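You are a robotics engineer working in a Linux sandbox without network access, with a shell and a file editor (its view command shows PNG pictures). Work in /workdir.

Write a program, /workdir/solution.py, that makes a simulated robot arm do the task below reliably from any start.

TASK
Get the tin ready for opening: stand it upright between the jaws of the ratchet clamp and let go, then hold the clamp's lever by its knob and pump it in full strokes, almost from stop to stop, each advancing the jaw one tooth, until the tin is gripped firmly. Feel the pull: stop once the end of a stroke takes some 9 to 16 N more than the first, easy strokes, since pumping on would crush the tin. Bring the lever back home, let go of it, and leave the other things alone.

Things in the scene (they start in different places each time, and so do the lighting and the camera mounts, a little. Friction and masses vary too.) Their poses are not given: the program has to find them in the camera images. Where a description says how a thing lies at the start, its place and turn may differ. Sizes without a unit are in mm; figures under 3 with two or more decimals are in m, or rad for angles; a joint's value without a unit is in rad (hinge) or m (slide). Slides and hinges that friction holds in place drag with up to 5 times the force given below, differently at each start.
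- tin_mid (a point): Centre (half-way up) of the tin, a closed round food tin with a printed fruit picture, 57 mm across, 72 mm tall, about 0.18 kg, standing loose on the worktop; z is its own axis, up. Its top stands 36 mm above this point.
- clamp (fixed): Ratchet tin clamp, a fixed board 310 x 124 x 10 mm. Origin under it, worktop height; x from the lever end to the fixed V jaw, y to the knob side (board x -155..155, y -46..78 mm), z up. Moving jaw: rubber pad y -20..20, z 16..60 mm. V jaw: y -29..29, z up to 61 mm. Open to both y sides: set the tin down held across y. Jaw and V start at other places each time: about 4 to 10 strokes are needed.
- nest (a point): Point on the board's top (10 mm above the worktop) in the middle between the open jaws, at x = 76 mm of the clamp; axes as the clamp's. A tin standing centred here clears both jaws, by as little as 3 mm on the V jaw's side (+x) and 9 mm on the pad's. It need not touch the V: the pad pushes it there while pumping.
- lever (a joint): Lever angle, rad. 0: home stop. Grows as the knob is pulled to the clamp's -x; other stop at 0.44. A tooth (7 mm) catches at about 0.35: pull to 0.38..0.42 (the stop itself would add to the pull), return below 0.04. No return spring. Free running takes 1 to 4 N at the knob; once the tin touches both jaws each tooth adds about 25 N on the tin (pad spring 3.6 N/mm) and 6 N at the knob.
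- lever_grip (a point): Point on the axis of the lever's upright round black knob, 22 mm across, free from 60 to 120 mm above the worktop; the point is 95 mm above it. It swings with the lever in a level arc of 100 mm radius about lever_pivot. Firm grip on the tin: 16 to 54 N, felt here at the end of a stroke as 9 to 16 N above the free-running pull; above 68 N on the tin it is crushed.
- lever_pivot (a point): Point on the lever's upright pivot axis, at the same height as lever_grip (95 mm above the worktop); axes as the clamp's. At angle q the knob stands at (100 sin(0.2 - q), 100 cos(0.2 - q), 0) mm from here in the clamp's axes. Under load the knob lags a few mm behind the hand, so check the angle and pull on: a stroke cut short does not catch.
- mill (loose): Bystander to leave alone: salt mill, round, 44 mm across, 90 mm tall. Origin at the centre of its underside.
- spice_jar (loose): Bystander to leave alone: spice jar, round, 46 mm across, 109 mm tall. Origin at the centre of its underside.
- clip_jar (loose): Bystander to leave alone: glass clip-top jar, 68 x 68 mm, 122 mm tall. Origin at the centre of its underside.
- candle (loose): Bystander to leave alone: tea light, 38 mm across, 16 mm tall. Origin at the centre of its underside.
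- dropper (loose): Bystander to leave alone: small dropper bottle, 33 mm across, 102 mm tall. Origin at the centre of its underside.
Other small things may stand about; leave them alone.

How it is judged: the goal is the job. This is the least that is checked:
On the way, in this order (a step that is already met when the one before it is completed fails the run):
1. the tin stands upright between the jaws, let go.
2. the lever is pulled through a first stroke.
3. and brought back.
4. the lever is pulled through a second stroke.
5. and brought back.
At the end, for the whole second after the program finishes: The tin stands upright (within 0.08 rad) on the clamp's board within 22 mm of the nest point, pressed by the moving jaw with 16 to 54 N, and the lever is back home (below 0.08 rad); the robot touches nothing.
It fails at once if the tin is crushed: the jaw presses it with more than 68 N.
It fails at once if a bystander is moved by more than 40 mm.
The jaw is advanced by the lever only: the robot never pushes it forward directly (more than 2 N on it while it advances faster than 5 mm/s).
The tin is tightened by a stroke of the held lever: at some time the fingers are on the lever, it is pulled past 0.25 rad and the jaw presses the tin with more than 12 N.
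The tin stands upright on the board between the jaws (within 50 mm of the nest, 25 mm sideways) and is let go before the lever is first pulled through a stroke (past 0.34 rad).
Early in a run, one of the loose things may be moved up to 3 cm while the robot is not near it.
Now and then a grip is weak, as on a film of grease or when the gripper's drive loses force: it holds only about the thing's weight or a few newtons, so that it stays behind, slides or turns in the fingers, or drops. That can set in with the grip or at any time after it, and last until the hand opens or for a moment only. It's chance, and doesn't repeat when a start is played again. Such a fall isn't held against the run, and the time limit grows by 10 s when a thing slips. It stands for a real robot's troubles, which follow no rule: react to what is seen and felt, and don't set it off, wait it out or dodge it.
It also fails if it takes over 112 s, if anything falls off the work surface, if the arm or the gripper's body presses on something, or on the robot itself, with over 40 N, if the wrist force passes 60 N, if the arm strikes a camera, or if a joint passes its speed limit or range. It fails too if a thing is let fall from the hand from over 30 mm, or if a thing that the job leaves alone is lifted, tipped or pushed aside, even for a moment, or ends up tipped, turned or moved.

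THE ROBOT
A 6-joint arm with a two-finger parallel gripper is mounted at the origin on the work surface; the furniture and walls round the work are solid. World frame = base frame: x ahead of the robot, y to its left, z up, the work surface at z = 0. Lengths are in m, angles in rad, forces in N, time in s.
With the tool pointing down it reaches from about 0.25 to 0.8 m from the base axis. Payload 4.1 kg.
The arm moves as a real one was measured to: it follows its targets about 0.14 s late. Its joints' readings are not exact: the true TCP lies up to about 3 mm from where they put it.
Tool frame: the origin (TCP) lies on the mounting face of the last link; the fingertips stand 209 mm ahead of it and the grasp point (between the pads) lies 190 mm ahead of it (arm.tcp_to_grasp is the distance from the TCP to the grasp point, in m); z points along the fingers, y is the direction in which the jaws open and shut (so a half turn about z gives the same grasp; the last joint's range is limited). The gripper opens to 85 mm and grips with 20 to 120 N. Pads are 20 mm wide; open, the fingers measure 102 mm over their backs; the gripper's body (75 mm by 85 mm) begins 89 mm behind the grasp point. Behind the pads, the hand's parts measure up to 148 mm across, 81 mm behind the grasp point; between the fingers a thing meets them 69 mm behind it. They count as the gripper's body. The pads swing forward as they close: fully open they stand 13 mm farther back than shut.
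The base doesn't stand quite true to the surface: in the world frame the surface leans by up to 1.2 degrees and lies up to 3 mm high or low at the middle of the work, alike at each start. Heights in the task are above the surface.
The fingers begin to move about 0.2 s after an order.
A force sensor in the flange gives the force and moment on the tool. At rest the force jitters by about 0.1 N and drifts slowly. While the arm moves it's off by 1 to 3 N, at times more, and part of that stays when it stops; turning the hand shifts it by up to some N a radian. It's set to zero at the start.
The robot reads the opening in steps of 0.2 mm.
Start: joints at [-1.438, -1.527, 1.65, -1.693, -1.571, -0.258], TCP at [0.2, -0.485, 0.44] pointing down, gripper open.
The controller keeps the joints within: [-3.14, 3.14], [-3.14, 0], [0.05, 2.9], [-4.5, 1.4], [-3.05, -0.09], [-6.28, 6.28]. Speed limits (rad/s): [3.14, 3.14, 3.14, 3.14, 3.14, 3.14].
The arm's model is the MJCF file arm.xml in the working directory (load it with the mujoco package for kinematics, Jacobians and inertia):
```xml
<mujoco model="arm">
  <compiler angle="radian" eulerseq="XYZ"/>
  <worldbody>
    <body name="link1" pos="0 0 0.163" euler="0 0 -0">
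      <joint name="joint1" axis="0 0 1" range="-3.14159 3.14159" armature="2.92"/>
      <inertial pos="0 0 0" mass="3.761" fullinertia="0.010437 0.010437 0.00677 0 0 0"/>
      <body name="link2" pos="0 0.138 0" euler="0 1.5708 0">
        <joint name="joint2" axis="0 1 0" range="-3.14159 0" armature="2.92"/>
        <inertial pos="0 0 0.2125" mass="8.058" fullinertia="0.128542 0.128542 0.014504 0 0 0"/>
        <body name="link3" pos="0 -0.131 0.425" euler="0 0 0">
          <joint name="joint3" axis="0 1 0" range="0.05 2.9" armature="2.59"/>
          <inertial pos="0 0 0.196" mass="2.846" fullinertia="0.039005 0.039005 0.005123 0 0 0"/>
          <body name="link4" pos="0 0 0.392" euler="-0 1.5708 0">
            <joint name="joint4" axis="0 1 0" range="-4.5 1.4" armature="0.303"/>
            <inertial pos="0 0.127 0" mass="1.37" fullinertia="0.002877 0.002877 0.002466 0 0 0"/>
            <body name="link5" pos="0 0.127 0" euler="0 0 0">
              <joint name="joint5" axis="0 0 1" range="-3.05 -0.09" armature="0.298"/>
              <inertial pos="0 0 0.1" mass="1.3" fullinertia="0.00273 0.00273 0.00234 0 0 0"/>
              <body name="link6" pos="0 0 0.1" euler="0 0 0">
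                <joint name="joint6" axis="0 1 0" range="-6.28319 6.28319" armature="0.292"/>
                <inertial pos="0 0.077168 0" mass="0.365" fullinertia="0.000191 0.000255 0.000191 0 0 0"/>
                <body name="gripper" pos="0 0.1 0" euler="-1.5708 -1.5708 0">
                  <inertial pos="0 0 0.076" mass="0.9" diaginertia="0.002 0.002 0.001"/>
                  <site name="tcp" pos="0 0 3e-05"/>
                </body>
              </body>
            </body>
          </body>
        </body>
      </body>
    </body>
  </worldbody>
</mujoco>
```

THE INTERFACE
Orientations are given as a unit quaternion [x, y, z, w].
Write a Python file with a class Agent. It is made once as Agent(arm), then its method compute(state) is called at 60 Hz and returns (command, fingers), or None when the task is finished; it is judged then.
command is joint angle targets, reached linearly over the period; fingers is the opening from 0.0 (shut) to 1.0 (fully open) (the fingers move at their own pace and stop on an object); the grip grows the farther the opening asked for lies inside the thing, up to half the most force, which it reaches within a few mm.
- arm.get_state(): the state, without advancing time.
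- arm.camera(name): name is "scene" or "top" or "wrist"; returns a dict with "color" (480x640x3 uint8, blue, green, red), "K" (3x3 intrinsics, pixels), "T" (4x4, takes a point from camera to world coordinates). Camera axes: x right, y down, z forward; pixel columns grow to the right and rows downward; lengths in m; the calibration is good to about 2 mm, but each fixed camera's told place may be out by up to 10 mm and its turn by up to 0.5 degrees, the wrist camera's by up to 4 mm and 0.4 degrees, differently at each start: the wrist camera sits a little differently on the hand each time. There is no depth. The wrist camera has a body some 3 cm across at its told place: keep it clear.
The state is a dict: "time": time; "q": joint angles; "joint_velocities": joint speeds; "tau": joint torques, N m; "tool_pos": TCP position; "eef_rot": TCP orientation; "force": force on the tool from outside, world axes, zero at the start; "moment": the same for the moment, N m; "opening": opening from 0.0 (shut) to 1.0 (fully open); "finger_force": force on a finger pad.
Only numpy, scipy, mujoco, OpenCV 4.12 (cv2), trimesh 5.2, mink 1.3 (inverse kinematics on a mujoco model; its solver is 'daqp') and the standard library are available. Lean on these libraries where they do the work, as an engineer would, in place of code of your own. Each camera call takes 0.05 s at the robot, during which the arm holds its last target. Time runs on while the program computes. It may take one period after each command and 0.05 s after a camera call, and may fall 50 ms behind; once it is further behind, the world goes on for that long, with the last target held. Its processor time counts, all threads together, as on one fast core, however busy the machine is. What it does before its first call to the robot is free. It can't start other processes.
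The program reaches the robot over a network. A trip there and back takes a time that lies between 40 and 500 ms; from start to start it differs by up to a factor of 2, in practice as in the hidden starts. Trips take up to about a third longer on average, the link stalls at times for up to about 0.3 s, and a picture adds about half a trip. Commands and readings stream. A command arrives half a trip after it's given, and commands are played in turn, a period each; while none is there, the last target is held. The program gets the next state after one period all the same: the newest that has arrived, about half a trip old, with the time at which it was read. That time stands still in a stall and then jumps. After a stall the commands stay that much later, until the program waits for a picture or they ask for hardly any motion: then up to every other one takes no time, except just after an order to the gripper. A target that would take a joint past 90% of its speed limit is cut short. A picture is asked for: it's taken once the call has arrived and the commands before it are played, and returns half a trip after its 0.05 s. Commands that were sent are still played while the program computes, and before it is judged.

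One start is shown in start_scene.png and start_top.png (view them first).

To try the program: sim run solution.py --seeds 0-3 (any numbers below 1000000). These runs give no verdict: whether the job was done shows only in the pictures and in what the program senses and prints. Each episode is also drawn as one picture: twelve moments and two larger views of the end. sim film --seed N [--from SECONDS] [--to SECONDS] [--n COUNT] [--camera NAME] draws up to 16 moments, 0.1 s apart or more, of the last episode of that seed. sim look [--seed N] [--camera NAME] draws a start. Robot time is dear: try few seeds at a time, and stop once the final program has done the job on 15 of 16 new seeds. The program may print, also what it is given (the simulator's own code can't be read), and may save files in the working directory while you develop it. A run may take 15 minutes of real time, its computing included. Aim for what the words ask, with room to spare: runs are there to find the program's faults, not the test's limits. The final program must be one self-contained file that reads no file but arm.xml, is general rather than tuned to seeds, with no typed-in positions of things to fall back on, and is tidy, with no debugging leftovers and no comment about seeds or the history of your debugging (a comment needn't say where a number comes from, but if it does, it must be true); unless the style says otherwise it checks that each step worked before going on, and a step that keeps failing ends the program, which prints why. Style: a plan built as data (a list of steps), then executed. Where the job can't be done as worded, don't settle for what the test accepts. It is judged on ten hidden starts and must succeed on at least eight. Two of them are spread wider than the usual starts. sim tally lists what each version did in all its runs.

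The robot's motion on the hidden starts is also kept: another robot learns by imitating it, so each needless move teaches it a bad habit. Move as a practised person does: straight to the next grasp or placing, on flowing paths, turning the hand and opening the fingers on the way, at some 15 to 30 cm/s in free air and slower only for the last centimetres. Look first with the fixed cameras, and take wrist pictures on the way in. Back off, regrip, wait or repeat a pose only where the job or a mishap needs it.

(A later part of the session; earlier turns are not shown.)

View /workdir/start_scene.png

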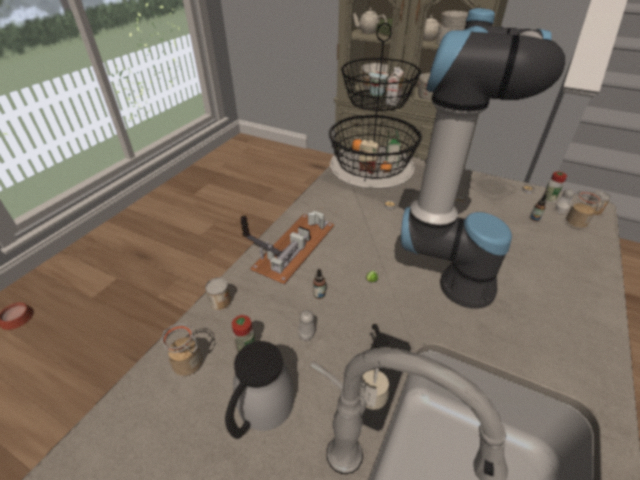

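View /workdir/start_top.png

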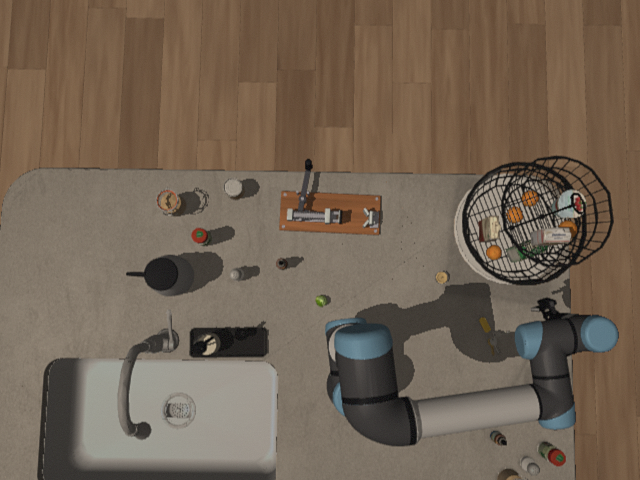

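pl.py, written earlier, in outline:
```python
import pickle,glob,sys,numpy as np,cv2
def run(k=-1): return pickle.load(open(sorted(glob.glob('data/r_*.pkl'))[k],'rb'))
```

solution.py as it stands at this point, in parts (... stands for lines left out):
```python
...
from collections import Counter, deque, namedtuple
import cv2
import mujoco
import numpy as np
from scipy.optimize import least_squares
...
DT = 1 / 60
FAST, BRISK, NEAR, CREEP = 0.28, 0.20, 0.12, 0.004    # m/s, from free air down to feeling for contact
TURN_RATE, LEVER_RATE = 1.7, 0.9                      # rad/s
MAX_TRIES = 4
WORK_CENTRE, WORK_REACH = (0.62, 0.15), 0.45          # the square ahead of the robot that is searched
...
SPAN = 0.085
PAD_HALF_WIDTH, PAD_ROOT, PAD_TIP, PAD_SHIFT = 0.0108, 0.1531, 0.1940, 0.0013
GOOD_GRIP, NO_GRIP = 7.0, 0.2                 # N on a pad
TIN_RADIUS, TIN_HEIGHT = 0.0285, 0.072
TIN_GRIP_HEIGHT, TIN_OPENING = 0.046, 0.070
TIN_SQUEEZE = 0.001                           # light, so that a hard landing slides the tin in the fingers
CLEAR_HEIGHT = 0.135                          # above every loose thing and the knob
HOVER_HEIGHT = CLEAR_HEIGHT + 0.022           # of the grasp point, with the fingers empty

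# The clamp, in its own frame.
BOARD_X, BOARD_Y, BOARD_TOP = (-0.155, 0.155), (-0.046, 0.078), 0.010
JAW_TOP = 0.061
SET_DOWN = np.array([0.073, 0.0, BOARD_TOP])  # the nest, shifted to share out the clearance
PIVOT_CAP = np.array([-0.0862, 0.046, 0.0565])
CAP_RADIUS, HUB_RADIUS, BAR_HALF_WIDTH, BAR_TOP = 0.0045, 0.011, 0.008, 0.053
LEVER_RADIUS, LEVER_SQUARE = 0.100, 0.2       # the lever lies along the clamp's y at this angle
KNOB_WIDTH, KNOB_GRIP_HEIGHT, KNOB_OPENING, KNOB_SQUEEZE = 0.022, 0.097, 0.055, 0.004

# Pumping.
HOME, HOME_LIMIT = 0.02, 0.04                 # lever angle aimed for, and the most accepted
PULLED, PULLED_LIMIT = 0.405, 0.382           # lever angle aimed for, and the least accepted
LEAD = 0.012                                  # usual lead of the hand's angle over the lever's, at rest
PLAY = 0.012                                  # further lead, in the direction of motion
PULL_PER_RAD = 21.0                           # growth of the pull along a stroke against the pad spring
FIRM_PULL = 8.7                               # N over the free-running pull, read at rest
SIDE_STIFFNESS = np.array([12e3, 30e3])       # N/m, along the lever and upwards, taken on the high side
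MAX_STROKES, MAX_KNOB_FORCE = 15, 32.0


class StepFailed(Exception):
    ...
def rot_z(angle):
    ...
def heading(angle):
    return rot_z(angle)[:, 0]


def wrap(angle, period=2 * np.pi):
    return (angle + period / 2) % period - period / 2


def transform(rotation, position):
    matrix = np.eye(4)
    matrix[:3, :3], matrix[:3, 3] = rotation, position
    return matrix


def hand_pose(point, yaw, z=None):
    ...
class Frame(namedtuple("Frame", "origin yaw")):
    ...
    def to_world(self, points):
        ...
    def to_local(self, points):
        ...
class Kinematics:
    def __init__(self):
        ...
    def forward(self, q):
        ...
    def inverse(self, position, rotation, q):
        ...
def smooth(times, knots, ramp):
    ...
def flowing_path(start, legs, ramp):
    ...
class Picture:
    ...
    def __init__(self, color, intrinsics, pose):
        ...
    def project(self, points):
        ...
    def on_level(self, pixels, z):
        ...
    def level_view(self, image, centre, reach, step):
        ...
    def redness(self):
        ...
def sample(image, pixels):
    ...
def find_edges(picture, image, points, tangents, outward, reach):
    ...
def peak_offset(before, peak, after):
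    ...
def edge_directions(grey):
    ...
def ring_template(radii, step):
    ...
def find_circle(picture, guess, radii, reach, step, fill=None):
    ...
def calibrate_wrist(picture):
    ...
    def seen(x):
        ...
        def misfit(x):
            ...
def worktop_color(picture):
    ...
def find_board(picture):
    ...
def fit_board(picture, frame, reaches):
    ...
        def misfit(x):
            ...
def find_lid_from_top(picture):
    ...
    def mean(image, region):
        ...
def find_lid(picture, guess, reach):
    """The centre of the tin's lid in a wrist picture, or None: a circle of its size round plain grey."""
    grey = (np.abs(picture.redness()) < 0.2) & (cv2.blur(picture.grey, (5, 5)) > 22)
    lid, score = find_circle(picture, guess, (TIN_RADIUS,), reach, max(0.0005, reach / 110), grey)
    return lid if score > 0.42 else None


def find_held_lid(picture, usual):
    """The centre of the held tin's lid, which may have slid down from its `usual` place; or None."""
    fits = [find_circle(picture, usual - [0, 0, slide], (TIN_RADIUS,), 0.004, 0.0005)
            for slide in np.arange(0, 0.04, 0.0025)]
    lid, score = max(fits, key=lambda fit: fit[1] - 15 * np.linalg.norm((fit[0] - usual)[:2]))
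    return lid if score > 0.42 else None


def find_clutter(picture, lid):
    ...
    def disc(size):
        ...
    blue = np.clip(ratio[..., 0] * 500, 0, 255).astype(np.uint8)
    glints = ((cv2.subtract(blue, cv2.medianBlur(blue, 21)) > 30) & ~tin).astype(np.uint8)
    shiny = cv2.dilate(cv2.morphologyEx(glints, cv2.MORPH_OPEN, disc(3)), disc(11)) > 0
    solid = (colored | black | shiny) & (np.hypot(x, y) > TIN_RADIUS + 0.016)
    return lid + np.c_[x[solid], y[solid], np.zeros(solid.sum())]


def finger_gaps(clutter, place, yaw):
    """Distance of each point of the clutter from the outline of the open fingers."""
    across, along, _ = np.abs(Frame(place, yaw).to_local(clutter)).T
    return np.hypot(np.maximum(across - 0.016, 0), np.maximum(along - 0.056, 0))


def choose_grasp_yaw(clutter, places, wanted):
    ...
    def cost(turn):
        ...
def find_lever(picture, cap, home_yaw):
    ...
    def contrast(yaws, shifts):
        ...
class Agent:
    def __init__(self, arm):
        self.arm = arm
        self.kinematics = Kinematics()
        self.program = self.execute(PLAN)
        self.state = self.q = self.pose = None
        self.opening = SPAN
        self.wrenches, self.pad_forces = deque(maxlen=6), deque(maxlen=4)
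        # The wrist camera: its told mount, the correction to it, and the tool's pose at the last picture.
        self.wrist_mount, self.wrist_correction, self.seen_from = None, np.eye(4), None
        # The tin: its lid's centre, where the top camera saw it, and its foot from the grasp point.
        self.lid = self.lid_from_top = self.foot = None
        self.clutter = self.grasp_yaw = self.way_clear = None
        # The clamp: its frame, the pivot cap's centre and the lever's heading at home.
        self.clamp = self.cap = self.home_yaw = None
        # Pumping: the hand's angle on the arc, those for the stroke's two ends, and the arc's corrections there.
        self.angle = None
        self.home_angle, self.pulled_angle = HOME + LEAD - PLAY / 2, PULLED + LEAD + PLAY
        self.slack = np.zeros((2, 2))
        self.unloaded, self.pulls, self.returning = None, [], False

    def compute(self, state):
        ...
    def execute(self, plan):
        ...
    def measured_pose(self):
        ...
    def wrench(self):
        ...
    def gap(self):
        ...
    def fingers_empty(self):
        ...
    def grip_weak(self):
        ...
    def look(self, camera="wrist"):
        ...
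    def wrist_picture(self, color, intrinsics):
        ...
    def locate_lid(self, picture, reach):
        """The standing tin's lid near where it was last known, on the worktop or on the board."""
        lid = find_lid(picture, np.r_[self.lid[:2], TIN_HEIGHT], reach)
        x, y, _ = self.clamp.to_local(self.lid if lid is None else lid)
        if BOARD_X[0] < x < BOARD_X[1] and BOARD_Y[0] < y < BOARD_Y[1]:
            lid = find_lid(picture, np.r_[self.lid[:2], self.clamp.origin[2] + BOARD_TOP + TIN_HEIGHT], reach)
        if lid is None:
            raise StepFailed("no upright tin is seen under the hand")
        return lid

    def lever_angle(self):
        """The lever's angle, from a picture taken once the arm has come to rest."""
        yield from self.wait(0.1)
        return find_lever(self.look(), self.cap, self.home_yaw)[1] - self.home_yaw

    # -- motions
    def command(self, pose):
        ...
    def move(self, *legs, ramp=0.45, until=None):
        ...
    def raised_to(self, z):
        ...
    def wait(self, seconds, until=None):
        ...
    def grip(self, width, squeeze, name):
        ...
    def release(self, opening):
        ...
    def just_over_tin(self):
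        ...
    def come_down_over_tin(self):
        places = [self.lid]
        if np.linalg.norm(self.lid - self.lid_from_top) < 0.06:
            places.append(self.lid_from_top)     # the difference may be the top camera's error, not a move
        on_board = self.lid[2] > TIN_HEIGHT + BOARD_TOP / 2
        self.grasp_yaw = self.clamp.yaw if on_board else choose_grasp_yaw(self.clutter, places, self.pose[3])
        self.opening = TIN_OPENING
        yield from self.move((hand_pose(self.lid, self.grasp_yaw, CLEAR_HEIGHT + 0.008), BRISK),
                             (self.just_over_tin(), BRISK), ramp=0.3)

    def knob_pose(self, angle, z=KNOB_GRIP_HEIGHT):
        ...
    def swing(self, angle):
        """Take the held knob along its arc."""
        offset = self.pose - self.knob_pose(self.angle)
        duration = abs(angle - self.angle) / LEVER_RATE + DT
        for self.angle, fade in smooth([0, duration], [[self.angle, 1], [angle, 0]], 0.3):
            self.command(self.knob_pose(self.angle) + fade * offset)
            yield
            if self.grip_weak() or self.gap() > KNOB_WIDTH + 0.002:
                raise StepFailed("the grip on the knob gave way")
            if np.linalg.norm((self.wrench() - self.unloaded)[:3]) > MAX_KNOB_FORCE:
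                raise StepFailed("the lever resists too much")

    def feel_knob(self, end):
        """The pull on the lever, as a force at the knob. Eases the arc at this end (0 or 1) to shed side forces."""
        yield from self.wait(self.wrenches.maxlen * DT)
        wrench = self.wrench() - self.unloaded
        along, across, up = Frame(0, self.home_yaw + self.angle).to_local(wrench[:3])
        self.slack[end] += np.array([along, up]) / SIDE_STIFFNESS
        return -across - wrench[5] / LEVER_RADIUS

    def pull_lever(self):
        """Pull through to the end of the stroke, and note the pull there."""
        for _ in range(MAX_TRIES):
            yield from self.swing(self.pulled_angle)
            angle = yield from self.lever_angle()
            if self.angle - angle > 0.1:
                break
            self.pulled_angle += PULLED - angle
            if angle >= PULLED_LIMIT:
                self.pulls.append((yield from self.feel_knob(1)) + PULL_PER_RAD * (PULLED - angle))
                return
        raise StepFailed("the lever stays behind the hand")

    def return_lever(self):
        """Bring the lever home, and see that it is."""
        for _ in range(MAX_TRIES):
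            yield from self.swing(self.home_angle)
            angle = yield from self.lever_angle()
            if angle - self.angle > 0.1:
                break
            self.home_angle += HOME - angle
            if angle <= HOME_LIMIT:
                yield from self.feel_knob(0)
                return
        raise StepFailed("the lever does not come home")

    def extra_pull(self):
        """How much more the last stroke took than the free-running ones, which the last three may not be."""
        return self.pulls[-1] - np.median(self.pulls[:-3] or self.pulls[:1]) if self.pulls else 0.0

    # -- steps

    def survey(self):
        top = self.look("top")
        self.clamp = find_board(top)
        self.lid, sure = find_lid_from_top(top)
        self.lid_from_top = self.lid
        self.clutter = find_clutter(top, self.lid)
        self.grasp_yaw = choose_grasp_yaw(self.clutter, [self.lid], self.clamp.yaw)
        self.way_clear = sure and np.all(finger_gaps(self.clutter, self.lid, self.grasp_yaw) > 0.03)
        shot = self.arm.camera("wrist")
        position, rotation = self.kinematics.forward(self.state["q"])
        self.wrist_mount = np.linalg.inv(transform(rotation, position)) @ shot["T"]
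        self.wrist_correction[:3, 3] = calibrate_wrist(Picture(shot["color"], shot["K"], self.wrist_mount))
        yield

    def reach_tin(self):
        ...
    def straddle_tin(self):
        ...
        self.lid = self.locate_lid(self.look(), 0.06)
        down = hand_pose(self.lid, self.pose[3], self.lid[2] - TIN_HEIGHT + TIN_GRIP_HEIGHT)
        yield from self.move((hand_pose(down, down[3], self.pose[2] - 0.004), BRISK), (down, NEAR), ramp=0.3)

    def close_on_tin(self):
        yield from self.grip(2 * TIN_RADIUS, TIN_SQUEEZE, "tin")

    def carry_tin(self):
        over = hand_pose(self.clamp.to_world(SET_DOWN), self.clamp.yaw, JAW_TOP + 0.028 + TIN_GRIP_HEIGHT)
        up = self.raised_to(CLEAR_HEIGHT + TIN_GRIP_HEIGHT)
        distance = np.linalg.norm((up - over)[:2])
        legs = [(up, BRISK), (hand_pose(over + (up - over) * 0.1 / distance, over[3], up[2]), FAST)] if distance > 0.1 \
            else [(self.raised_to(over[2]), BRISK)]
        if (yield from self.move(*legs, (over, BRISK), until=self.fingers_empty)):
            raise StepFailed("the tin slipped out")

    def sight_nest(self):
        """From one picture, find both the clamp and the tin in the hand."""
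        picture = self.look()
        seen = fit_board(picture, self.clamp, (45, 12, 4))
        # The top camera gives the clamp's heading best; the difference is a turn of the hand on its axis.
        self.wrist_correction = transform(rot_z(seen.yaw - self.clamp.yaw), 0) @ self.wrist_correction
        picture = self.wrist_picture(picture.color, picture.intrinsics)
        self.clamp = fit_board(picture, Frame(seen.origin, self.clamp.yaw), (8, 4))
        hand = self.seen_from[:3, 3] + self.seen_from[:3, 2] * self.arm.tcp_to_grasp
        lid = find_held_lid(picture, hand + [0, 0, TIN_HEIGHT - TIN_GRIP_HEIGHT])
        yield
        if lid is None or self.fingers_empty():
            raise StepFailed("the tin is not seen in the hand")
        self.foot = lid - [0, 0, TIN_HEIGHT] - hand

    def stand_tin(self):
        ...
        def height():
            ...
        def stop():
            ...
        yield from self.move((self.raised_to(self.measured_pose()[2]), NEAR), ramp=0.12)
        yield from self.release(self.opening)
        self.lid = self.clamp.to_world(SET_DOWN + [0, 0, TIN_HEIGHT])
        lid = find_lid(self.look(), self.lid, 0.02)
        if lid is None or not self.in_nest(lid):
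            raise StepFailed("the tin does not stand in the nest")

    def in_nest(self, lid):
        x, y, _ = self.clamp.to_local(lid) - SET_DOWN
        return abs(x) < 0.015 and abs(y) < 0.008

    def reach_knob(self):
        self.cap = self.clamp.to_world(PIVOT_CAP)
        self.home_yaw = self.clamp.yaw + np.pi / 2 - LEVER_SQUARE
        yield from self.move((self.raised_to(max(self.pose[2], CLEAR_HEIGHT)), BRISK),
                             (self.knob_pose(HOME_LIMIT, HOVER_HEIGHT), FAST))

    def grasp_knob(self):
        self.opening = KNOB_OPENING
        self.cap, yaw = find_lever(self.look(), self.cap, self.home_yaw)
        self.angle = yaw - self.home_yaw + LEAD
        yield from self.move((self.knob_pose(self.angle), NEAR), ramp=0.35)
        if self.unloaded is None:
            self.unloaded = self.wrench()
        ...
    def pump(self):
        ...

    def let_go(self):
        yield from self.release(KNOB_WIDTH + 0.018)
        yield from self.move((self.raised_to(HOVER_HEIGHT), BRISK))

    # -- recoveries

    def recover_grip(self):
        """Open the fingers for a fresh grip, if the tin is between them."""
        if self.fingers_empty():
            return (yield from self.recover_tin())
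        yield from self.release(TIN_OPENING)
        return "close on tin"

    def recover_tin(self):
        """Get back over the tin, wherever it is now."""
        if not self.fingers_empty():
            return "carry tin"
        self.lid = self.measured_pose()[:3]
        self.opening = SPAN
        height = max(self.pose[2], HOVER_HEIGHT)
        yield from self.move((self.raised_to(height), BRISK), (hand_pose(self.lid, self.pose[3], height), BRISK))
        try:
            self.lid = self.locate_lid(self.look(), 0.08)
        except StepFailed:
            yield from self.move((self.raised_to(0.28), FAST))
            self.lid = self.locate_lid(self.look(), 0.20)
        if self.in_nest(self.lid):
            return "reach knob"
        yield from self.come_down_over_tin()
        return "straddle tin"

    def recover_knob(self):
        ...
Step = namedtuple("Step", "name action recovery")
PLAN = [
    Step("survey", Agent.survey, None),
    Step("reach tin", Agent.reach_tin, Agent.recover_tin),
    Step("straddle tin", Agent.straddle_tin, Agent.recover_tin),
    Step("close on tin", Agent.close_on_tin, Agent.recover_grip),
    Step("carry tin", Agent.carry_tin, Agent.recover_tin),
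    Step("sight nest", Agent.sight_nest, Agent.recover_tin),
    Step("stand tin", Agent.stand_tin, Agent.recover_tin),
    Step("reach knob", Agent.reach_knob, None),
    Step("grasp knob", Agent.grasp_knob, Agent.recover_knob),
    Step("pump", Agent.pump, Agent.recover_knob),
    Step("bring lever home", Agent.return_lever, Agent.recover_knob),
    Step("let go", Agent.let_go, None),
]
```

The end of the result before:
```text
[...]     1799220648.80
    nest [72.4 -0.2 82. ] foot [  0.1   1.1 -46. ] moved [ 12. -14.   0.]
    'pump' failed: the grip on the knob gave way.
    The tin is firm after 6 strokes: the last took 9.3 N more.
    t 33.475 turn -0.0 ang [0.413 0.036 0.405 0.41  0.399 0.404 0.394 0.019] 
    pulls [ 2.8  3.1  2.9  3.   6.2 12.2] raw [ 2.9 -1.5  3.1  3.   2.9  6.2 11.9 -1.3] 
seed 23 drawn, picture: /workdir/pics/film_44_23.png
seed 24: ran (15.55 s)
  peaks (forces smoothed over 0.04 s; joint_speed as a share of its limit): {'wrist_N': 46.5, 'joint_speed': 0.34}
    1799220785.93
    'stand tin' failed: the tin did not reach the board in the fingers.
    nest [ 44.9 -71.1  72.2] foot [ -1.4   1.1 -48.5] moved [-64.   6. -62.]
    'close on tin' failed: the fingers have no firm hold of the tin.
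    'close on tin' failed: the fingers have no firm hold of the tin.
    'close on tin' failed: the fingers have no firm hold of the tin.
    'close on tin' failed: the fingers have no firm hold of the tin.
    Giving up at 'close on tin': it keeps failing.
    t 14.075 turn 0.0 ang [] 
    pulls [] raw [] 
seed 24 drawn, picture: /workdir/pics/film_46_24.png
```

```bash
cd /workdir; sim film --seed 21 --from 6 --to 11 --n 12 --camera wrist;  sim film --seed 22 --from 6.5 --to 14 --n 12 --camera wrist;  sim film --seed 24 --from 8.5 --to 14 --n 12 --camera wrist; python3 -c "
import cv2,numpy as np,glob
im=[cv2.imread(sorted(glob.glob(f'pics/part_*_{s}.png'))[-1]) for s in (21,22,24)]
cv2.imwrite('m.png',np.vstack(im))"
```

View /workdir/m.png

```text
picture: /workdir/pics/part_3_21.png
picture: /workdir/pics/part_4_22.png
picture: /workdir/pics/part_5_24.png
```

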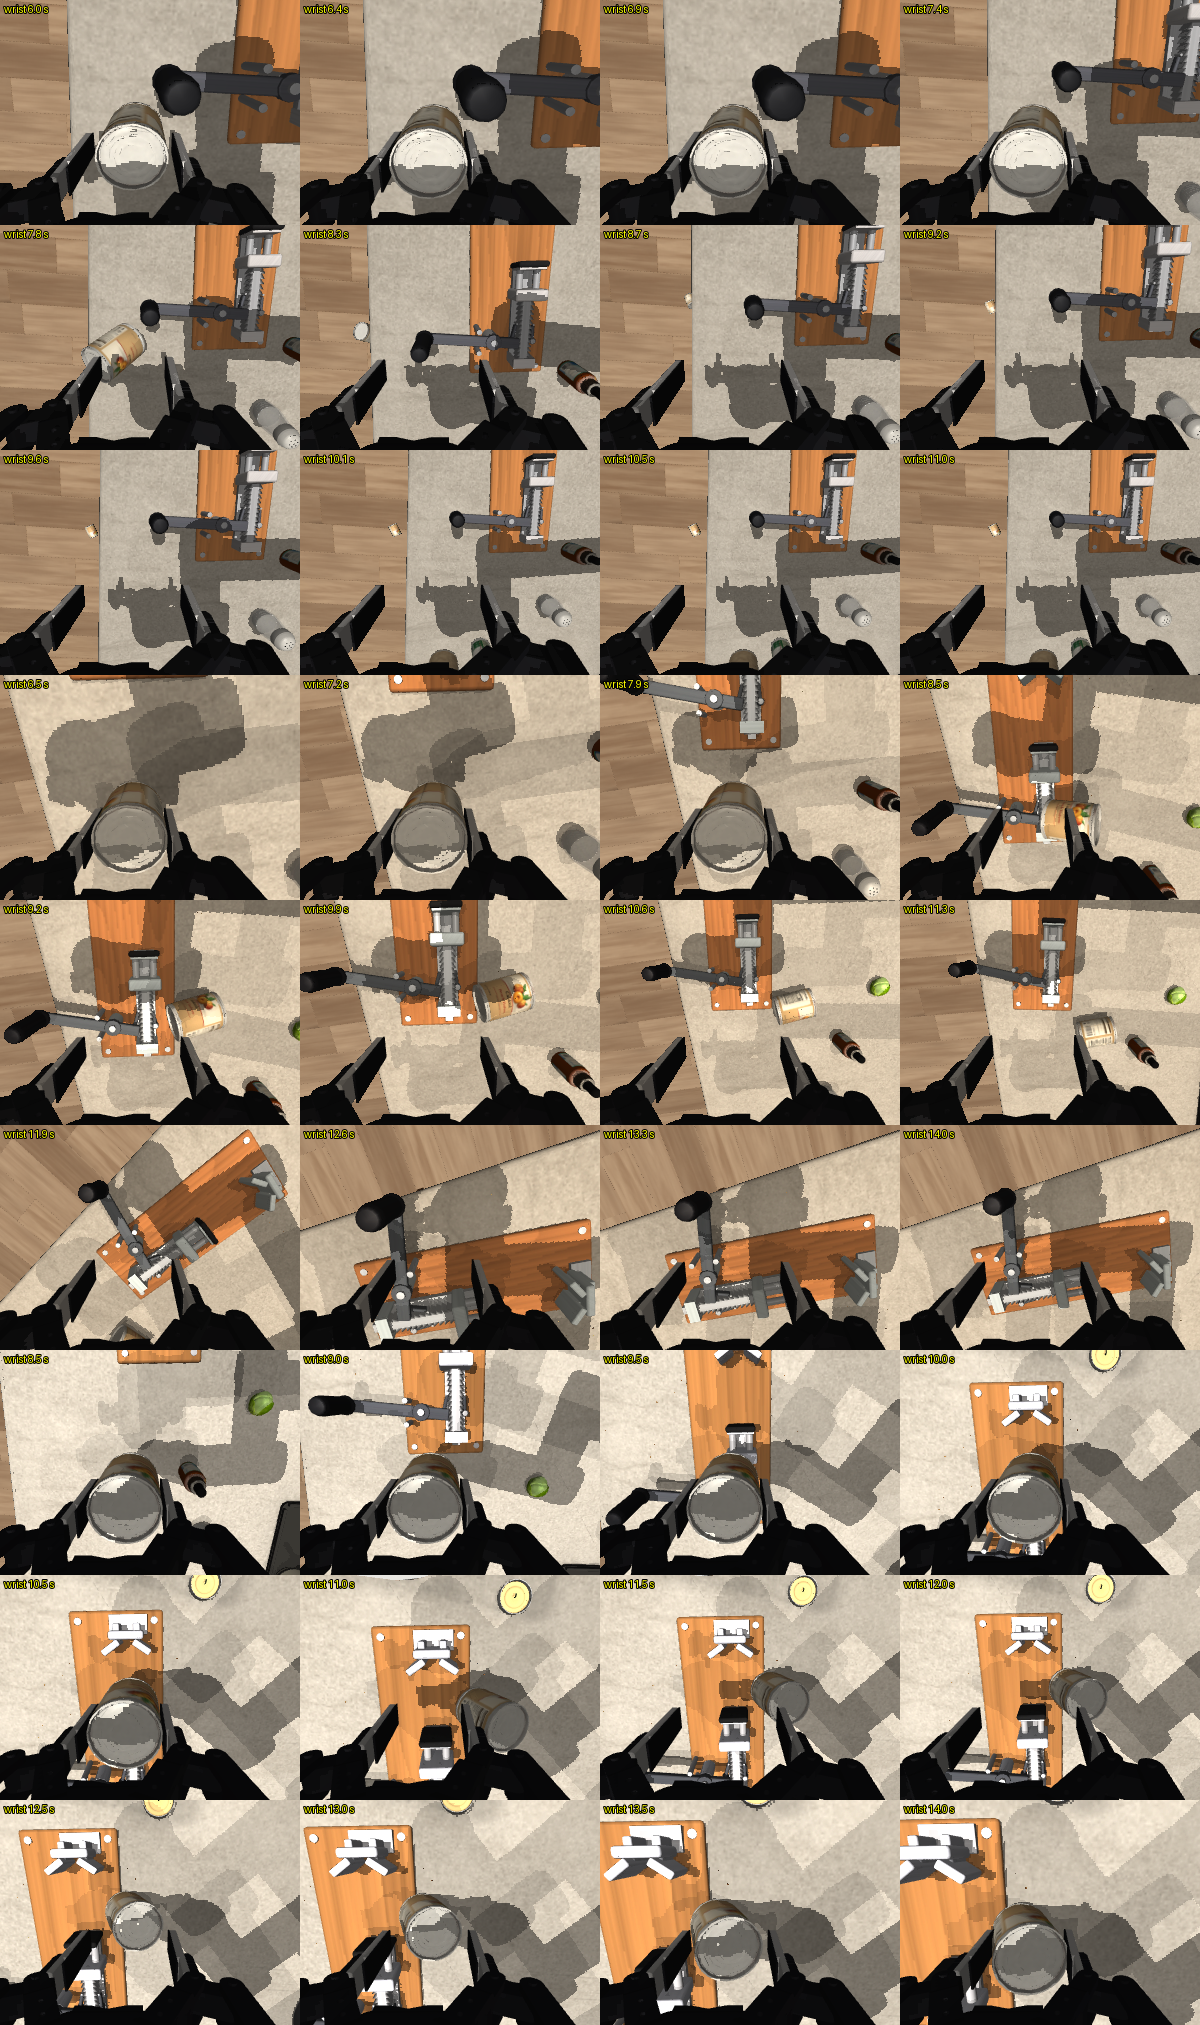

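```bash
cd /workdir; python3 - <<'E'
s=open('solution.py').read()
def rep(a,b):
    global s
    assert a in s,a
    s=s.replace(a,b)
def between(a,b,new):
    global s
    i=s.index(a); j=s.index(b,i) if b else len(s); s=s[:i]+new+s[j:]
between("def wrap(","def transform","")
rep("return lid if score > 0.42 else None\n\n\ndef find_held","return lid if score > (0.5 if reach < 0.1 else 0.58) else None\n\n\ndef find_held")
rep("SET_DOWN = ","MECHANISM = [((-0.150, -0.022), (0.030, 0.022)), ((0.105, -0.029), (0.150, 0.029)),\n             ((-0.100, 0.022), (-0.062, 0.160))]      # corners of the rack and jaw, the V and the lever\nSET_DOWN = ")
rep("def finger_gaps(",'''def mechanism_points(clamp):
    """Points that cover the clamp's raised parts."""
    grids = [np.mgrid[x0:x1:0.003, y0:y1:0.003, 0:1].reshape(3, -1).T for (x0, y0), (x1, y1) in MECHANISM]
    return clamp.to_world(np.vstack(grids))


def on_board(clamp, points, margin=0.0):
    x, y, _ = clamp.to_local(points).T
    return (BOARD_X[0] - margin < x) & (x < BOARD_X[1] + margin) & (BOARD_Y[0] - margin < y) & (y < BOARD_Y[1] + margin)


def finger_gaps(''')
rep('''        x, y, _ = self.clamp.to_local(self.lid if lid is None else lid)
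        if BOARD_X[0] < x < BOARD_X[1] and BOARD_Y[0] < y < BOARD_Y[1]:
''','''        if on_board(self.clamp, self.lid if lid is None else lid):
''')
rep('''        self.clutter = find_clutter(top, self.lid)
        self.grasp_yaw = choose_grasp_yaw(self.clutter, [self.lid], self.clamp.yaw)
''','''        clutter = find_clutter(top, self.lid)
        self.clutter = clutter[~on_board(self.clamp, clutter, 0.02)]
        self.grasp_yaw = choose_grasp_yaw(self.obstacles(), [self.lid], self.clamp.yaw)
''')
rep("finger_gaps(self.clutter, self.lid","finger_gaps(self.obstacles(), self.lid")
rep('''        on_board = self.lid[2] > TIN_HEIGHT + BOARD_TOP / 2
        self.grasp_yaw = self.clamp.yaw if on_board else choose_grasp_yaw(self.clutter, places, self.pose[3])
''','''        self.grasp_yaw = choose_grasp_yaw(self.obstacles(), places, self.pose[3])
''')
between("    def in_nest(","    def reach_knob","")
rep("    def lever_angle(self):",'''    def in_nest(self, lid):
        x, y, _ = self.clamp.to_local(lid) - SET_DOWN
        return abs(x) < 0.015 and abs(y) < 0.008

    def obstacles(self):
        return np.vstack([self.clutter, mechanism_points(self.clamp)])

    def check_knob_held(self):
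        if self.grip_weak() or self.gap() > KNOB_WIDTH + 0.002:
            raise StepFailed("the grip on the knob gave way")

    def lever_angle(self):''')
rep('''            if self.grip_weak() or self.gap() > KNOB_WIDTH + 0.002:
                raise StepFailed("the grip on the knob gave way")
            if np''','''            self.check_knob_held()
            if np''')
rep("        wrench = self.wrench() - self.unloaded\n","        self.check_knob_held()\n        wrench = self.wrench() - self.unloaded\n")
between("    def pull_lever","    def extra_pull",'''    def pull_lever(self):
        """Pull through to the end of the stroke, and note the pull there."""
        for _ in range(MAX_TRIES):
            yield from self.swing(self.pulled_angle)
            angle = yield from self.lever_angle()
            self.pulled_angle = PULLED + np.clip(self.angle - angle, -MAX_LEAD / 2, MAX_LEAD)
            if angle > AT_FAR_STOP:
                yield from self.swing(self.pulled_angle - 0.05)     # the stop adds to the pull: come at it afresh
            elif angle >= PULLED_LIMIT:
                self.pulls.append((yield from self.feel_knob(1)) + PULL_PER_RAD * (PULLED - angle))
                return
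        raise StepFailed("the lever does not follow the hand")

    def return_lever(self):
        """Bring the lever home, and see that it is."""
        for _ in range(MAX_TRIES):
            yield from self.swing(self.home_angle)
            angle = yield from self.lever_angle()
            self.home_angle = HOME + np.clip(self.angle - angle, -MAX_LEAD / 2, MAX_LEAD)
            if angle <= HOME_LIMIT:
                yield from self.feel_knob(0)
                return
        raise StepFailed("the lever does not come home")

''')
rep("LEAD = 0.012 ","AT_FAR_STOP = 0.432\nLEAD = 0.012 ")
rep("PULL_PER_RAD = ","MAX_LEAD = 0.07                               # the most that is made up for by going further\nPULL_PER_RAD = ")
between("    def carry_tin","    def sight_nest",'''    def carry_tin(self):
        """Lift the tin clear, take it past the knob, and sink to just over the jaws."""
        high = CLEAR_HEIGHT + TIN_GRIP_HEIGHT
        over = hand_pose(self.clamp.to_world(SET_DOWN), self.clamp.yaw, JAW_TOP + 0.028 + TIN_GRIP_HEIGHT)
        if np.linalg.norm((self.pose - over)[:2]) < 0.1:
            legs = [(self.raised_to(over[2]), BRISK)]
        else:
            legs = [(self.raised_to(high), BRISK)]
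            knob = self.clamp.to_world(PIVOT_CAP + [0, LEVER_RADIUS, 0])
            if np.linalg.norm((np.linspace(self.pose, over, 30)[:, :2] - knob[:2]), axis=1).min() < 0.065:
                legs.append((hand_pose(knob - 0.07 * heading(self.clamp.yaw + 1.0), self.pose[3], high), FAST))
            back = legs[-1][0] - over
            legs.append((hand_pose(over + back * min(0.1 / np.linalg.norm(back[:2]), 1), over[3], high), FAST))
        if (yield from self.move(*legs, (over, BRISK), until=self.fingers_empty)):
            raise StepFailed("the tin slipped out")

''')
between("    def recover_grip","        self.opening = SPAN\n        height",'''    def recover_grip(self):
        """Open the fingers for a fresh grip if the tin is between them, else look for it."""
        if self.fingers_empty() or abs(self.gap() - 2 * TIN_RADIUS) > 0.006:
            return (yield from self.find_tin_again())
        yield from self.release(TIN_OPENING)
        return "close on tin"

    def recover_tin(self):
        """Line the tin up again if it is still held, else look for it."""
        place = self.measured_pose()
        yield from self.wait(0.15)
        if not self.fingers_empty():
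            return "carry tin"
        return (yield from self.find_tin_again(place))

    def find_tin_again(self, place=None):
        self.lid = (self.pose if place is None else place)[:3]
''')
open('solution.py','w').write(s)
E
python3 - <<'E'
import sys; sys.path.insert(0,'/workdir')
from pl import *
for k in range(-11,-5):
    r=run(k); L=np.array(r['log']); g=L[:,6:8]-r['cap'][:2]; a=(np.arctan2(g[:,1],g[:,0])-r['home_yaw']+np.pi)%(2*np.pi)-np.pi
    m=(L[:,17]>30)&(L[:,16]<25); a=a[m]; lo=a<.2; idx=np.flatnonzero(np.diff(lo.astype(int)))
    print([round(s.min(),3) for s in np.split(a,idx+1) if s.min()<.19][1:], np.round(r['ang'],3)[[1,-1]])
E
sed -n '/^class Agent/,$p' solution.py
```

```text
[np.float64(0.025), np.float64(0.04), np.float64(0.04), np.float64(0.039), np.float64(0.039), np.float64(0.033)] [0.012 0.022]
[np.float64(0.028), np.float64(0.033), np.float64(0.033), np.float64(0.035), np.float64(0.033), np.float64(0.035), np.float64(0.033), np.float64(0.033), np.float64(0.028)] [0.019 0.019]
[np.float64(0.026), np.float64(0.031), np.float64(0.03), np.float64(0.031), np.float64(0.031), np.float64(0.027), np.float64(0.024)] [0.023 0.015]
[np.float64(0.028), np.float64(0.025), np.float64(0.025), np.float64(0.025), np.float64(0.025), np.float64(0.025), np.float64(0.024), np.float64(0.019), np.float64(0.018)] [0.029 0.015]
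[np.float64(0.026), np.float64(0.023), np.float64(0.021), np.float64(0.022), np.float64(0.021), np.float64(0.016)] [0.03  0.019]
[np.float64(0.028), np.float64(0.026), np.float64(0.027), np.float64(0.026), np.float64(0.026), np.float64(0.025), np.float64(0.025), np.float64(0.027), np.float64(0.02)] [0.027 0.018]
class Agent:
    def __init__(self, arm):
        self.arm = arm
        self.kinematics = Kinematics()
        self.program = self.execute(PLAN)
        self.state = self.q = self.pose = None
        self.opening = SPAN
        self.wrenches, self.pad_forces = deque(maxlen=6), deque(maxlen=4)
        # The wrist camera: its told mount, the correction to it, and the tool's pose at the last picture.
        self.wrist_mount, self.wrist_correction, self.seen_from = None, np.eye(4), None
        # The tin: its lid's centre, where the top camera saw it, and its foot from the grasp point.
        self.lid = self.lid_from_top = self.foot = None
        self.clutter = self.grasp_yaw = self.way_clear = None
        # The clamp: its frame, the pivot cap's centre and the lever's heading at home.
        self.clamp = self.cap = self.home_yaw = None
        # Pumping: the hand's angle on the arc, those for the stroke's two ends, and the arc's corrections there.
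        self.angle = None
        self.home_angle, self.pulled_angle = HOME + LEAD - PLAY / 2, PULLED + LEAD + PLAY
        self.slack = np.zeros((2, 2))
        self.unloaded, self.pulls, self.returning = None, [], False

    def compute(self, state):
        self.state = state
        self.wrenches.append(np.r_[state["force"], state["moment"]])
        self.pad_forces.append(state["finger_force"])
        if self.q is None:
            self.q = np.array(state["q"])
            self.pose = self.measured_pose()
        try:
            next(self.program)
        except StopIteration:
            return None
        return self.q, self.opening / SPAN

    def execute(self, plan):
        names, failures, index = [step.name for step in plan], Counter(), 0
        while index < len(plan):
            step = plan[index]
            try:
                yield from step.action(self)
                index += 1
                continue
            except StepFailed as failure:
                print(f"'{step.name}' failed: {failure}.")
            failures[step.name] += 1
            try:
                if failures[step.name] >= MAX_TRIES:
                    raise StepFailed("it keeps failing")
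                index = names.index((yield from step.recovery(self))) if step.recovery else index
            except StepFailed as failure:
                print(f"Giving up at '{step.name}': {failure}.")
                return

    # -- senses

    def measured_pose(self):
        position, rotation = self.kinematics.forward(self.state["q"])
        return hand_pose(position + rotation[:, 2] * self.arm.tcp_to_grasp, np.arctan2(rotation[1, 0], rotation[0, 0]))

    def wrench(self):
        return np.mean(self.wrenches, axis=0)

    def gap(self):
        return self.state["opening"] * SPAN

    def fingers_empty(self):
        return max(self.pad_forces) < NO_GRIP

    def grip_weak(self):
        return max(self.pad_forces) < GOOD_GRIP

    def look(self, camera="wrist"):
        shot = self.arm.camera(camera)
        if camera != "wrist":
            return Picture(shot["color"], shot["K"], shot["T"])
        self.seen_from = shot["T"] @ np.linalg.inv(self.wrist_mount)
        return self.wrist_picture(shot["color"], shot["K"])

    def wrist_picture(self, color, intrinsics):
        return Picture(color, intrinsics, self.seen_from @ self.wrist_correction @ self.wrist_mount)

    def locate_lid(self, picture, reach):
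        """The standing tin's lid near where it was last known, on the worktop or on the board."""
        lid = find_lid(picture, np.r_[self.lid[:2], TIN_HEIGHT], reach)
        if on_board(self.clamp, self.lid if lid is None else lid):
            lid = find_lid(picture, np.r_[self.lid[:2], self.clamp.origin[2] + BOARD_TOP + TIN_HEIGHT], reach)
        if lid is None:
            raise StepFailed("no upright tin is seen under the hand")
        return lid

    def in_nest(self, lid):
        x, y, _ = self.clamp.to_local(lid) - SET_DOWN
        return abs(x) < 0.015 and abs(y) < 0.008

    def obstacles(self):
        return np.vstack([self.clutter, mechanism_points(self.clamp)])

    def check_knob_held(self):
        if self.grip_weak() or self.gap() > KNOB_WIDTH + 0.002:
            raise StepFailed("the grip on the knob gave way")

    def lever_angle(self):
        """The lever's angle, from a picture taken once the arm has come to rest."""
        yield from self.wait(0.1)
        return find_lever(self.look(), self.cap, self.home_yaw)[1] - self.home_yaw

    # -- motions

    def command(self, pose):
        rotation = rot_z(pose[3]) @ np.diag([1.0, -1, -1])
        self.q = self.kinematics.inverse(pose[:3] - rotation[:, 2] * self.arm.tcp_to_grasp, rotation, self.q)
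        self.pose = pose

    def move(self, *legs, ramp=0.45, until=None):
        """Follow legs of (pose, speed). Stops early, and returns True, once `until()` holds."""
        for pose in flowing_path(self.pose, legs, ramp):
            if until and until():
                return True
            self.command(pose)
            yield
        return False

    def raised_to(self, z):
        return hand_pose(self.pose, self.pose[3], z)

    def wait(self, seconds, until=None):
        for _ in range(round(seconds / DT)):
            yield
            if until and until():
                return True
        return False

    def grip(self, width, squeeze, name):
        self.opening = width - squeeze
        yield from self.wait(1.5, until=lambda: min(self.pad_forces) > GOOD_GRIP)
        if self.grip_weak() or abs(self.gap() - width) > 0.006:
            raise StepFailed(f"the fingers have no firm hold of the {name}")

    def release(self, opening):
        """Open the fingers, and wait until they are clear of what they held."""
        self.opening = opening
        if not (yield from self.wait(2.0, until=lambda: self.gap() > opening - 0.008)):
            raise StepFailed("the fingers do not open")

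    def just_over_tin(self):
        return hand_pose(self.lid, self.grasp_yaw, self.lid[2] + 0.03)

    def come_down_over_tin(self):
        places = [self.lid]
        if np.linalg.norm(self.lid - self.lid_from_top) < 0.06:
            places.append(self.lid_from_top)     # the difference may be the top camera's error, not a move
        self.grasp_yaw = choose_grasp_yaw(self.obstacles(), places, self.pose[3])
        self.opening = TIN_OPENING
        yield from self.move((hand_pose(self.lid, self.grasp_yaw, CLEAR_HEIGHT + 0.008), BRISK),
                             (self.just_over_tin(), BRISK), ramp=0.3)

    def knob_pose(self, angle, z=KNOB_GRIP_HEIGHT):
        """The hand on the knob's arc, jaws across the lever and camera over the pivot."""
        yaw = self.home_yaw + angle
        out, up = self.slack[0] + (self.slack[1] - self.slack[0]) * angle / PULLED
        knob = self.cap + (LEVER_RADIUS + out) * heading(yaw)
        return hand_pose(knob, yaw - np.pi, self.cap[2] - PIVOT_CAP[2] + z + up)

    def swing(self, angle):
        """Take the held knob along its arc."""
        offset = self.pose - self.knob_pose(self.angle)
        duration = abs(angle - self.angle) / LEVER_RATE + DT
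        for self.angle, fade in smooth([0, duration], [[self.angle, 1], [angle, 0]], 0.3):
            self.command(self.knob_pose(self.angle) + fade * offset)
            yield
            self.check_knob_held()
            if np.linalg.norm((self.wrench() - self.unloaded)[:3]) > MAX_KNOB_FORCE:
                raise StepFailed("the lever resists too much")

    def feel_knob(self, end):
        """The pull on the lever, as a force at the knob. Eases the arc at this end (0 or 1) to shed side forces."""
        yield from self.wait(self.wrenches.maxlen * DT)
        self.check_knob_held()
        wrench = self.wrench() - self.unloaded
        along, across, up = Frame(0, self.home_yaw + self.angle).to_local(wrench[:3])
        self.slack[end] += np.array([along, up]) / SIDE_STIFFNESS
        return -across - wrench[5] / LEVER_RADIUS

    def pull_lever(self):
        """Pull through to the end of the stroke, and note the pull there."""
        for _ in range(MAX_TRIES):
            yield from self.swing(self.pulled_angle)
            angle = yield from self.lever_angle()
            self.pulled_angle = PULLED + np.clip(self.angle - angle, -MAX_LEAD / 2, MAX_LEAD)
            if angle > AT_FAR_STOP:
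                yield from self.swing(self.pulled_angle - 0.05)     # the stop adds to the pull: come at it afresh
            elif angle >= PULLED_LIMIT:
                self.pulls.append((yield from self.feel_knob(1)) + PULL_PER_RAD * (PULLED - angle))
                return
        raise StepFailed("the lever does not follow the hand")

    def return_lever(self):
        """Bring the lever home, and see that it is."""
        for _ in range(MAX_TRIES):
            yield from self.swing(self.home_angle)
            angle = yield from self.lever_angle()
            self.home_angle = HOME + np.clip(self.angle - angle, -MAX_LEAD / 2, MAX_LEAD)
            if angle <= HOME_LIMIT:
                yield from self.feel_knob(0)
                return
        raise StepFailed("the lever does not come home")

    def extra_pull(self):
        """How much more the last stroke took than the free-running ones, which the last three may not be."""
        return self.pulls[-1] - np.median(self.pulls[:-3] or self.pulls[:1]) if self.pulls else 0.0

    # -- steps

    def survey(self):
        top = self.look("top")
        self.clamp = find_board(top)
        self.lid, sure = find_lid_from_top(top)
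        self.lid_from_top = self.lid
        clutter = find_clutter(top, self.lid)
        self.clutter = clutter[~on_board(self.clamp, clutter, 0.02)]
        self.grasp_yaw = choose_grasp_yaw(self.obstacles(), [self.lid], self.clamp.yaw)
        self.way_clear = sure and np.all(finger_gaps(self.obstacles(), self.lid, self.grasp_yaw) > 0.03)
        shot = self.arm.camera("wrist")
        position, rotation = self.kinematics.forward(self.state["q"])
        self.wrist_mount = np.linalg.inv(transform(rotation, position)) @ shot["T"]
        self.wrist_correction[:3, 3] = calibrate_wrist(Picture(shot["color"], shot["K"], self.wrist_mount))
        yield

    def reach_tin(self):
        """Swing over to the tin, bowing towards the base to clear the tall basket beside the start."""
        over = hand_pose(self.lid, self.grasp_yaw, HOVER_HEIGHT)
        bow = self.pose + 0.35 * (over - self.pose)
        bow[:2] *= 0.30 / np.hypot(*bow[:2])
        self.opening = TIN_OPENING
        if self.way_clear:
            yield from self.move((bow, FAST), (over, FAST), (self.just_over_tin(), BRISK), ramp=0.6)
        else:
            # Look before going down among the other things: the top camera may be out by some cm.
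            yield from self.move((bow, FAST), (over, FAST), ramp=0.6)
            self.lid = self.locate_lid(self.look(), 0.065)
            yield from self.come_down_over_tin()

    def straddle_tin(self):
        """Take the deciding picture from just over the lid, since the tin may be moved until then."""
        self.lid = self.locate_lid(self.look(), 0.06)
        down = hand_pose(self.lid, self.pose[3], self.lid[2] - TIN_HEIGHT + TIN_GRIP_HEIGHT)
        yield from self.move((hand_pose(down, down[3], self.pose[2] - 0.004), BRISK), (down, NEAR), ramp=0.3)

    def close_on_tin(self):
        yield from self.grip(2 * TIN_RADIUS, TIN_SQUEEZE, "tin")

    def carry_tin(self):
        """Lift the tin clear, take it past the knob, and sink to just over the jaws."""
        high = CLEAR_HEIGHT + TIN_GRIP_HEIGHT
        over = hand_pose(self.clamp.to_world(SET_DOWN), self.clamp.yaw, JAW_TOP + 0.028 + TIN_GRIP_HEIGHT)
        if np.linalg.norm((self.pose - over)[:2]) < 0.1:
            legs = [(self.raised_to(over[2]), BRISK)]
        else:
            legs = [(self.raised_to(high), BRISK)]
            knob = self.clamp.to_world(PIVOT_CAP + [0, LEVER_RADIUS, 0])
            if np.linalg.norm((np.linspace(self.pose, over, 30)[:, :2] - knob[:2]), axis=1).min() < 0.065:
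                legs.append((hand_pose(knob - 0.07 * heading(self.clamp.yaw + 1.0), self.pose[3], high), FAST))
            back = legs[-1][0] - over
            legs.append((hand_pose(over + back * min(0.1 / np.linalg.norm(back[:2]), 1), over[3], high), FAST))
        if (yield from self.move(*legs, (over, BRISK), until=self.fingers_empty)):
            raise StepFailed("the tin slipped out")

    def sight_nest(self):
        """From one picture, find both the clamp and the tin in the hand."""
        picture = self.look()
        seen = fit_board(picture, self.clamp, (45, 12, 4))
        # The top camera gives the clamp's heading best; the difference is a turn of the hand on its axis.
        self.wrist_correction = transform(rot_z(seen.yaw - self.clamp.yaw), 0) @ self.wrist_correction
        picture = self.wrist_picture(picture.color, picture.intrinsics)
        self.clamp = fit_board(picture, Frame(seen.origin, self.clamp.yaw), (8, 4))
        hand = self.seen_from[:3, 3] + self.seen_from[:3, 2] * self.arm.tcp_to_grasp
        lid = find_held_lid(picture, hand + [0, 0, TIN_HEIGHT - TIN_GRIP_HEIGHT])
        yield
        if lid is None or self.fingers_empty():
            raise StepFailed("the tin is not seen in the hand")
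        self.foot = lid - [0, 0, TIN_HEIGHT] - hand

    def stand_tin(self):
        down = hand_pose(self.clamp.to_world(SET_DOWN) - self.foot, self.clamp.yaw)
        lowest = self.clamp.origin[2] + BOARD_TOP + TIN_GRIP_HEIGHT - 0.005
        free = self.wrench()[2]

        def height():
            return self.measured_pose()[2] - down[2]

        def stop():
            return self.fingers_empty() or self.state["force"][2] - free > (3.5 if height() < 0.005 else 12)

        yield from self.move((hand_pose(down, down[3], self.pose[2] - 0.012), NEAR),
                             (hand_pose(down, down[3], down[2] + 0.0035), NEAR),
                             (hand_pose(down, down[3], lowest), CREEP), ramp=0.35, until=stop)
        if self.fingers_empty() or height() > 0.022:
            raise StepFailed("the tin did not reach the board in the fingers")
        self.opening = TIN_OPENING + 0.006
        yield from self.move((self.raised_to(self.measured_pose()[2]), NEAR), ramp=0.12)
        yield from self.release(self.opening)
        self.lid = self.clamp.to_world(SET_DOWN + [0, 0, TIN_HEIGHT])
        lid = find_lid(self.look(), self.lid, 0.02)
        if lid is None or not self.in_nest(lid):
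            raise StepFailed("the tin does not stand in the nest")

    def reach_knob(self):
        self.cap = self.clamp.to_world(PIVOT_CAP)
        self.home_yaw = self.clamp.yaw + np.pi / 2 - LEVER_SQUARE
        yield from self.move((self.raised_to(max(self.pose[2], CLEAR_HEIGHT)), BRISK),
                             (self.knob_pose(HOME_LIMIT, HOVER_HEIGHT), FAST))

    def grasp_knob(self):
        self.opening = KNOB_OPENING
        self.cap, yaw = find_lever(self.look(), self.cap, self.home_yaw)
        self.angle = yaw - self.home_yaw + LEAD
        yield from self.move((self.knob_pose(self.angle), NEAR), ramp=0.35)
        if self.unloaded is None:
            self.unloaded = self.wrench()
        yield from self.grip(KNOB_WIDTH, KNOB_SQUEEZE, "knob")

    def pump(self):
        while self.extra_pull() < FIRM_PULL:
            if len(self.pulls) >= MAX_STROKES:
                raise StepFailed("the pull does not grow")
            if self.returning:
                # The first return is watched, which fixes the hand's angle for the others.
                yield from self.return_lever() if len(self.pulls) == 1 else self.swing(self.home_angle)
            self.returning = False
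            yield from self.pull_lever()
            self.returning = True
        print(f"The tin is firm after {len(self.pulls)} strokes: the last took {self.extra_pull():.1f} N more.")

    def let_go(self):
        yield from self.release(KNOB_WIDTH + 0.018)
        yield from self.move((self.raised_to(HOVER_HEIGHT), BRISK))

    # -- recoveries

    def recover_grip(self):
        """Open the fingers for a fresh grip if the tin is between them, else look for it."""
        if self.fingers_empty() or abs(self.gap() - 2 * TIN_RADIUS) > 0.006:
            return (yield from self.find_tin_again())
        yield from self.release(TIN_OPENING)
        return "close on tin"

    def recover_tin(self):
        """Line the tin up again if it is still held, else look for it."""
        place = self.measured_pose()
        yield from self.wait(0.15)
        if not self.fingers_empty():
            return "carry tin"
        return (yield from self.find_tin_again(place))

    def find_tin_again(self, place=None):
        self.lid = (self.pose if place is None else place)[:3]
        self.opening = SPAN
        height = max(self.pose[2], HOVER_HEIGHT)
        yield from self.move((self.raised_to(height), BRISK), (hand_pose(self.lid, self.pose[3], height), BRISK))
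        try:
            self.lid = self.locate_lid(self.look(), 0.08)
        except StepFailed:
            yield from self.move((self.raised_to(0.28), FAST))
            self.lid = self.locate_lid(self.look(), 0.20)
        if self.in_nest(self.lid):
            return "reach knob"
        yield from self.come_down_over_tin()
        return "straddle tin"

    def recover_knob(self):
        """Open the fingers, for a fresh grip wherever the lever is now."""
        if len(self.pulls) >= MAX_STROKES:
            raise StepFailed("the jaw never meets the tin")
        yield from self.release(KNOB_OPENING)
        return "grasp knob"


Step = namedtuple("Step", "name action recovery")

PLAN = [
    Step("survey", Agent.survey, None),
    Step("reach tin", Agent.reach_tin, Agent.recover_tin),
    Step("straddle tin", Agent.straddle_tin, Agent.recover_tin),
    Step("close on tin", Agent.close_on_tin, Agent.recover_grip),
    Step("carry tin", Agent.carry_tin, Agent.recover_tin),
    Step("sight nest", Agent.sight_nest, Agent.recover_tin),
    Step("stand tin", Agent.stand_tin, Agent.recover_tin),
    Step("reach knob", Agent.reach_knob, None),
    Step("grasp knob", Agent.grasp_knob, Agent.recover_knob),
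    Step("pump", Agent.pump, Agent.recover_knob),
    Step("bring lever home", Agent.return_lever, Agent.recover_knob),
    Step("let go", Agent.let_go, None),
]
```

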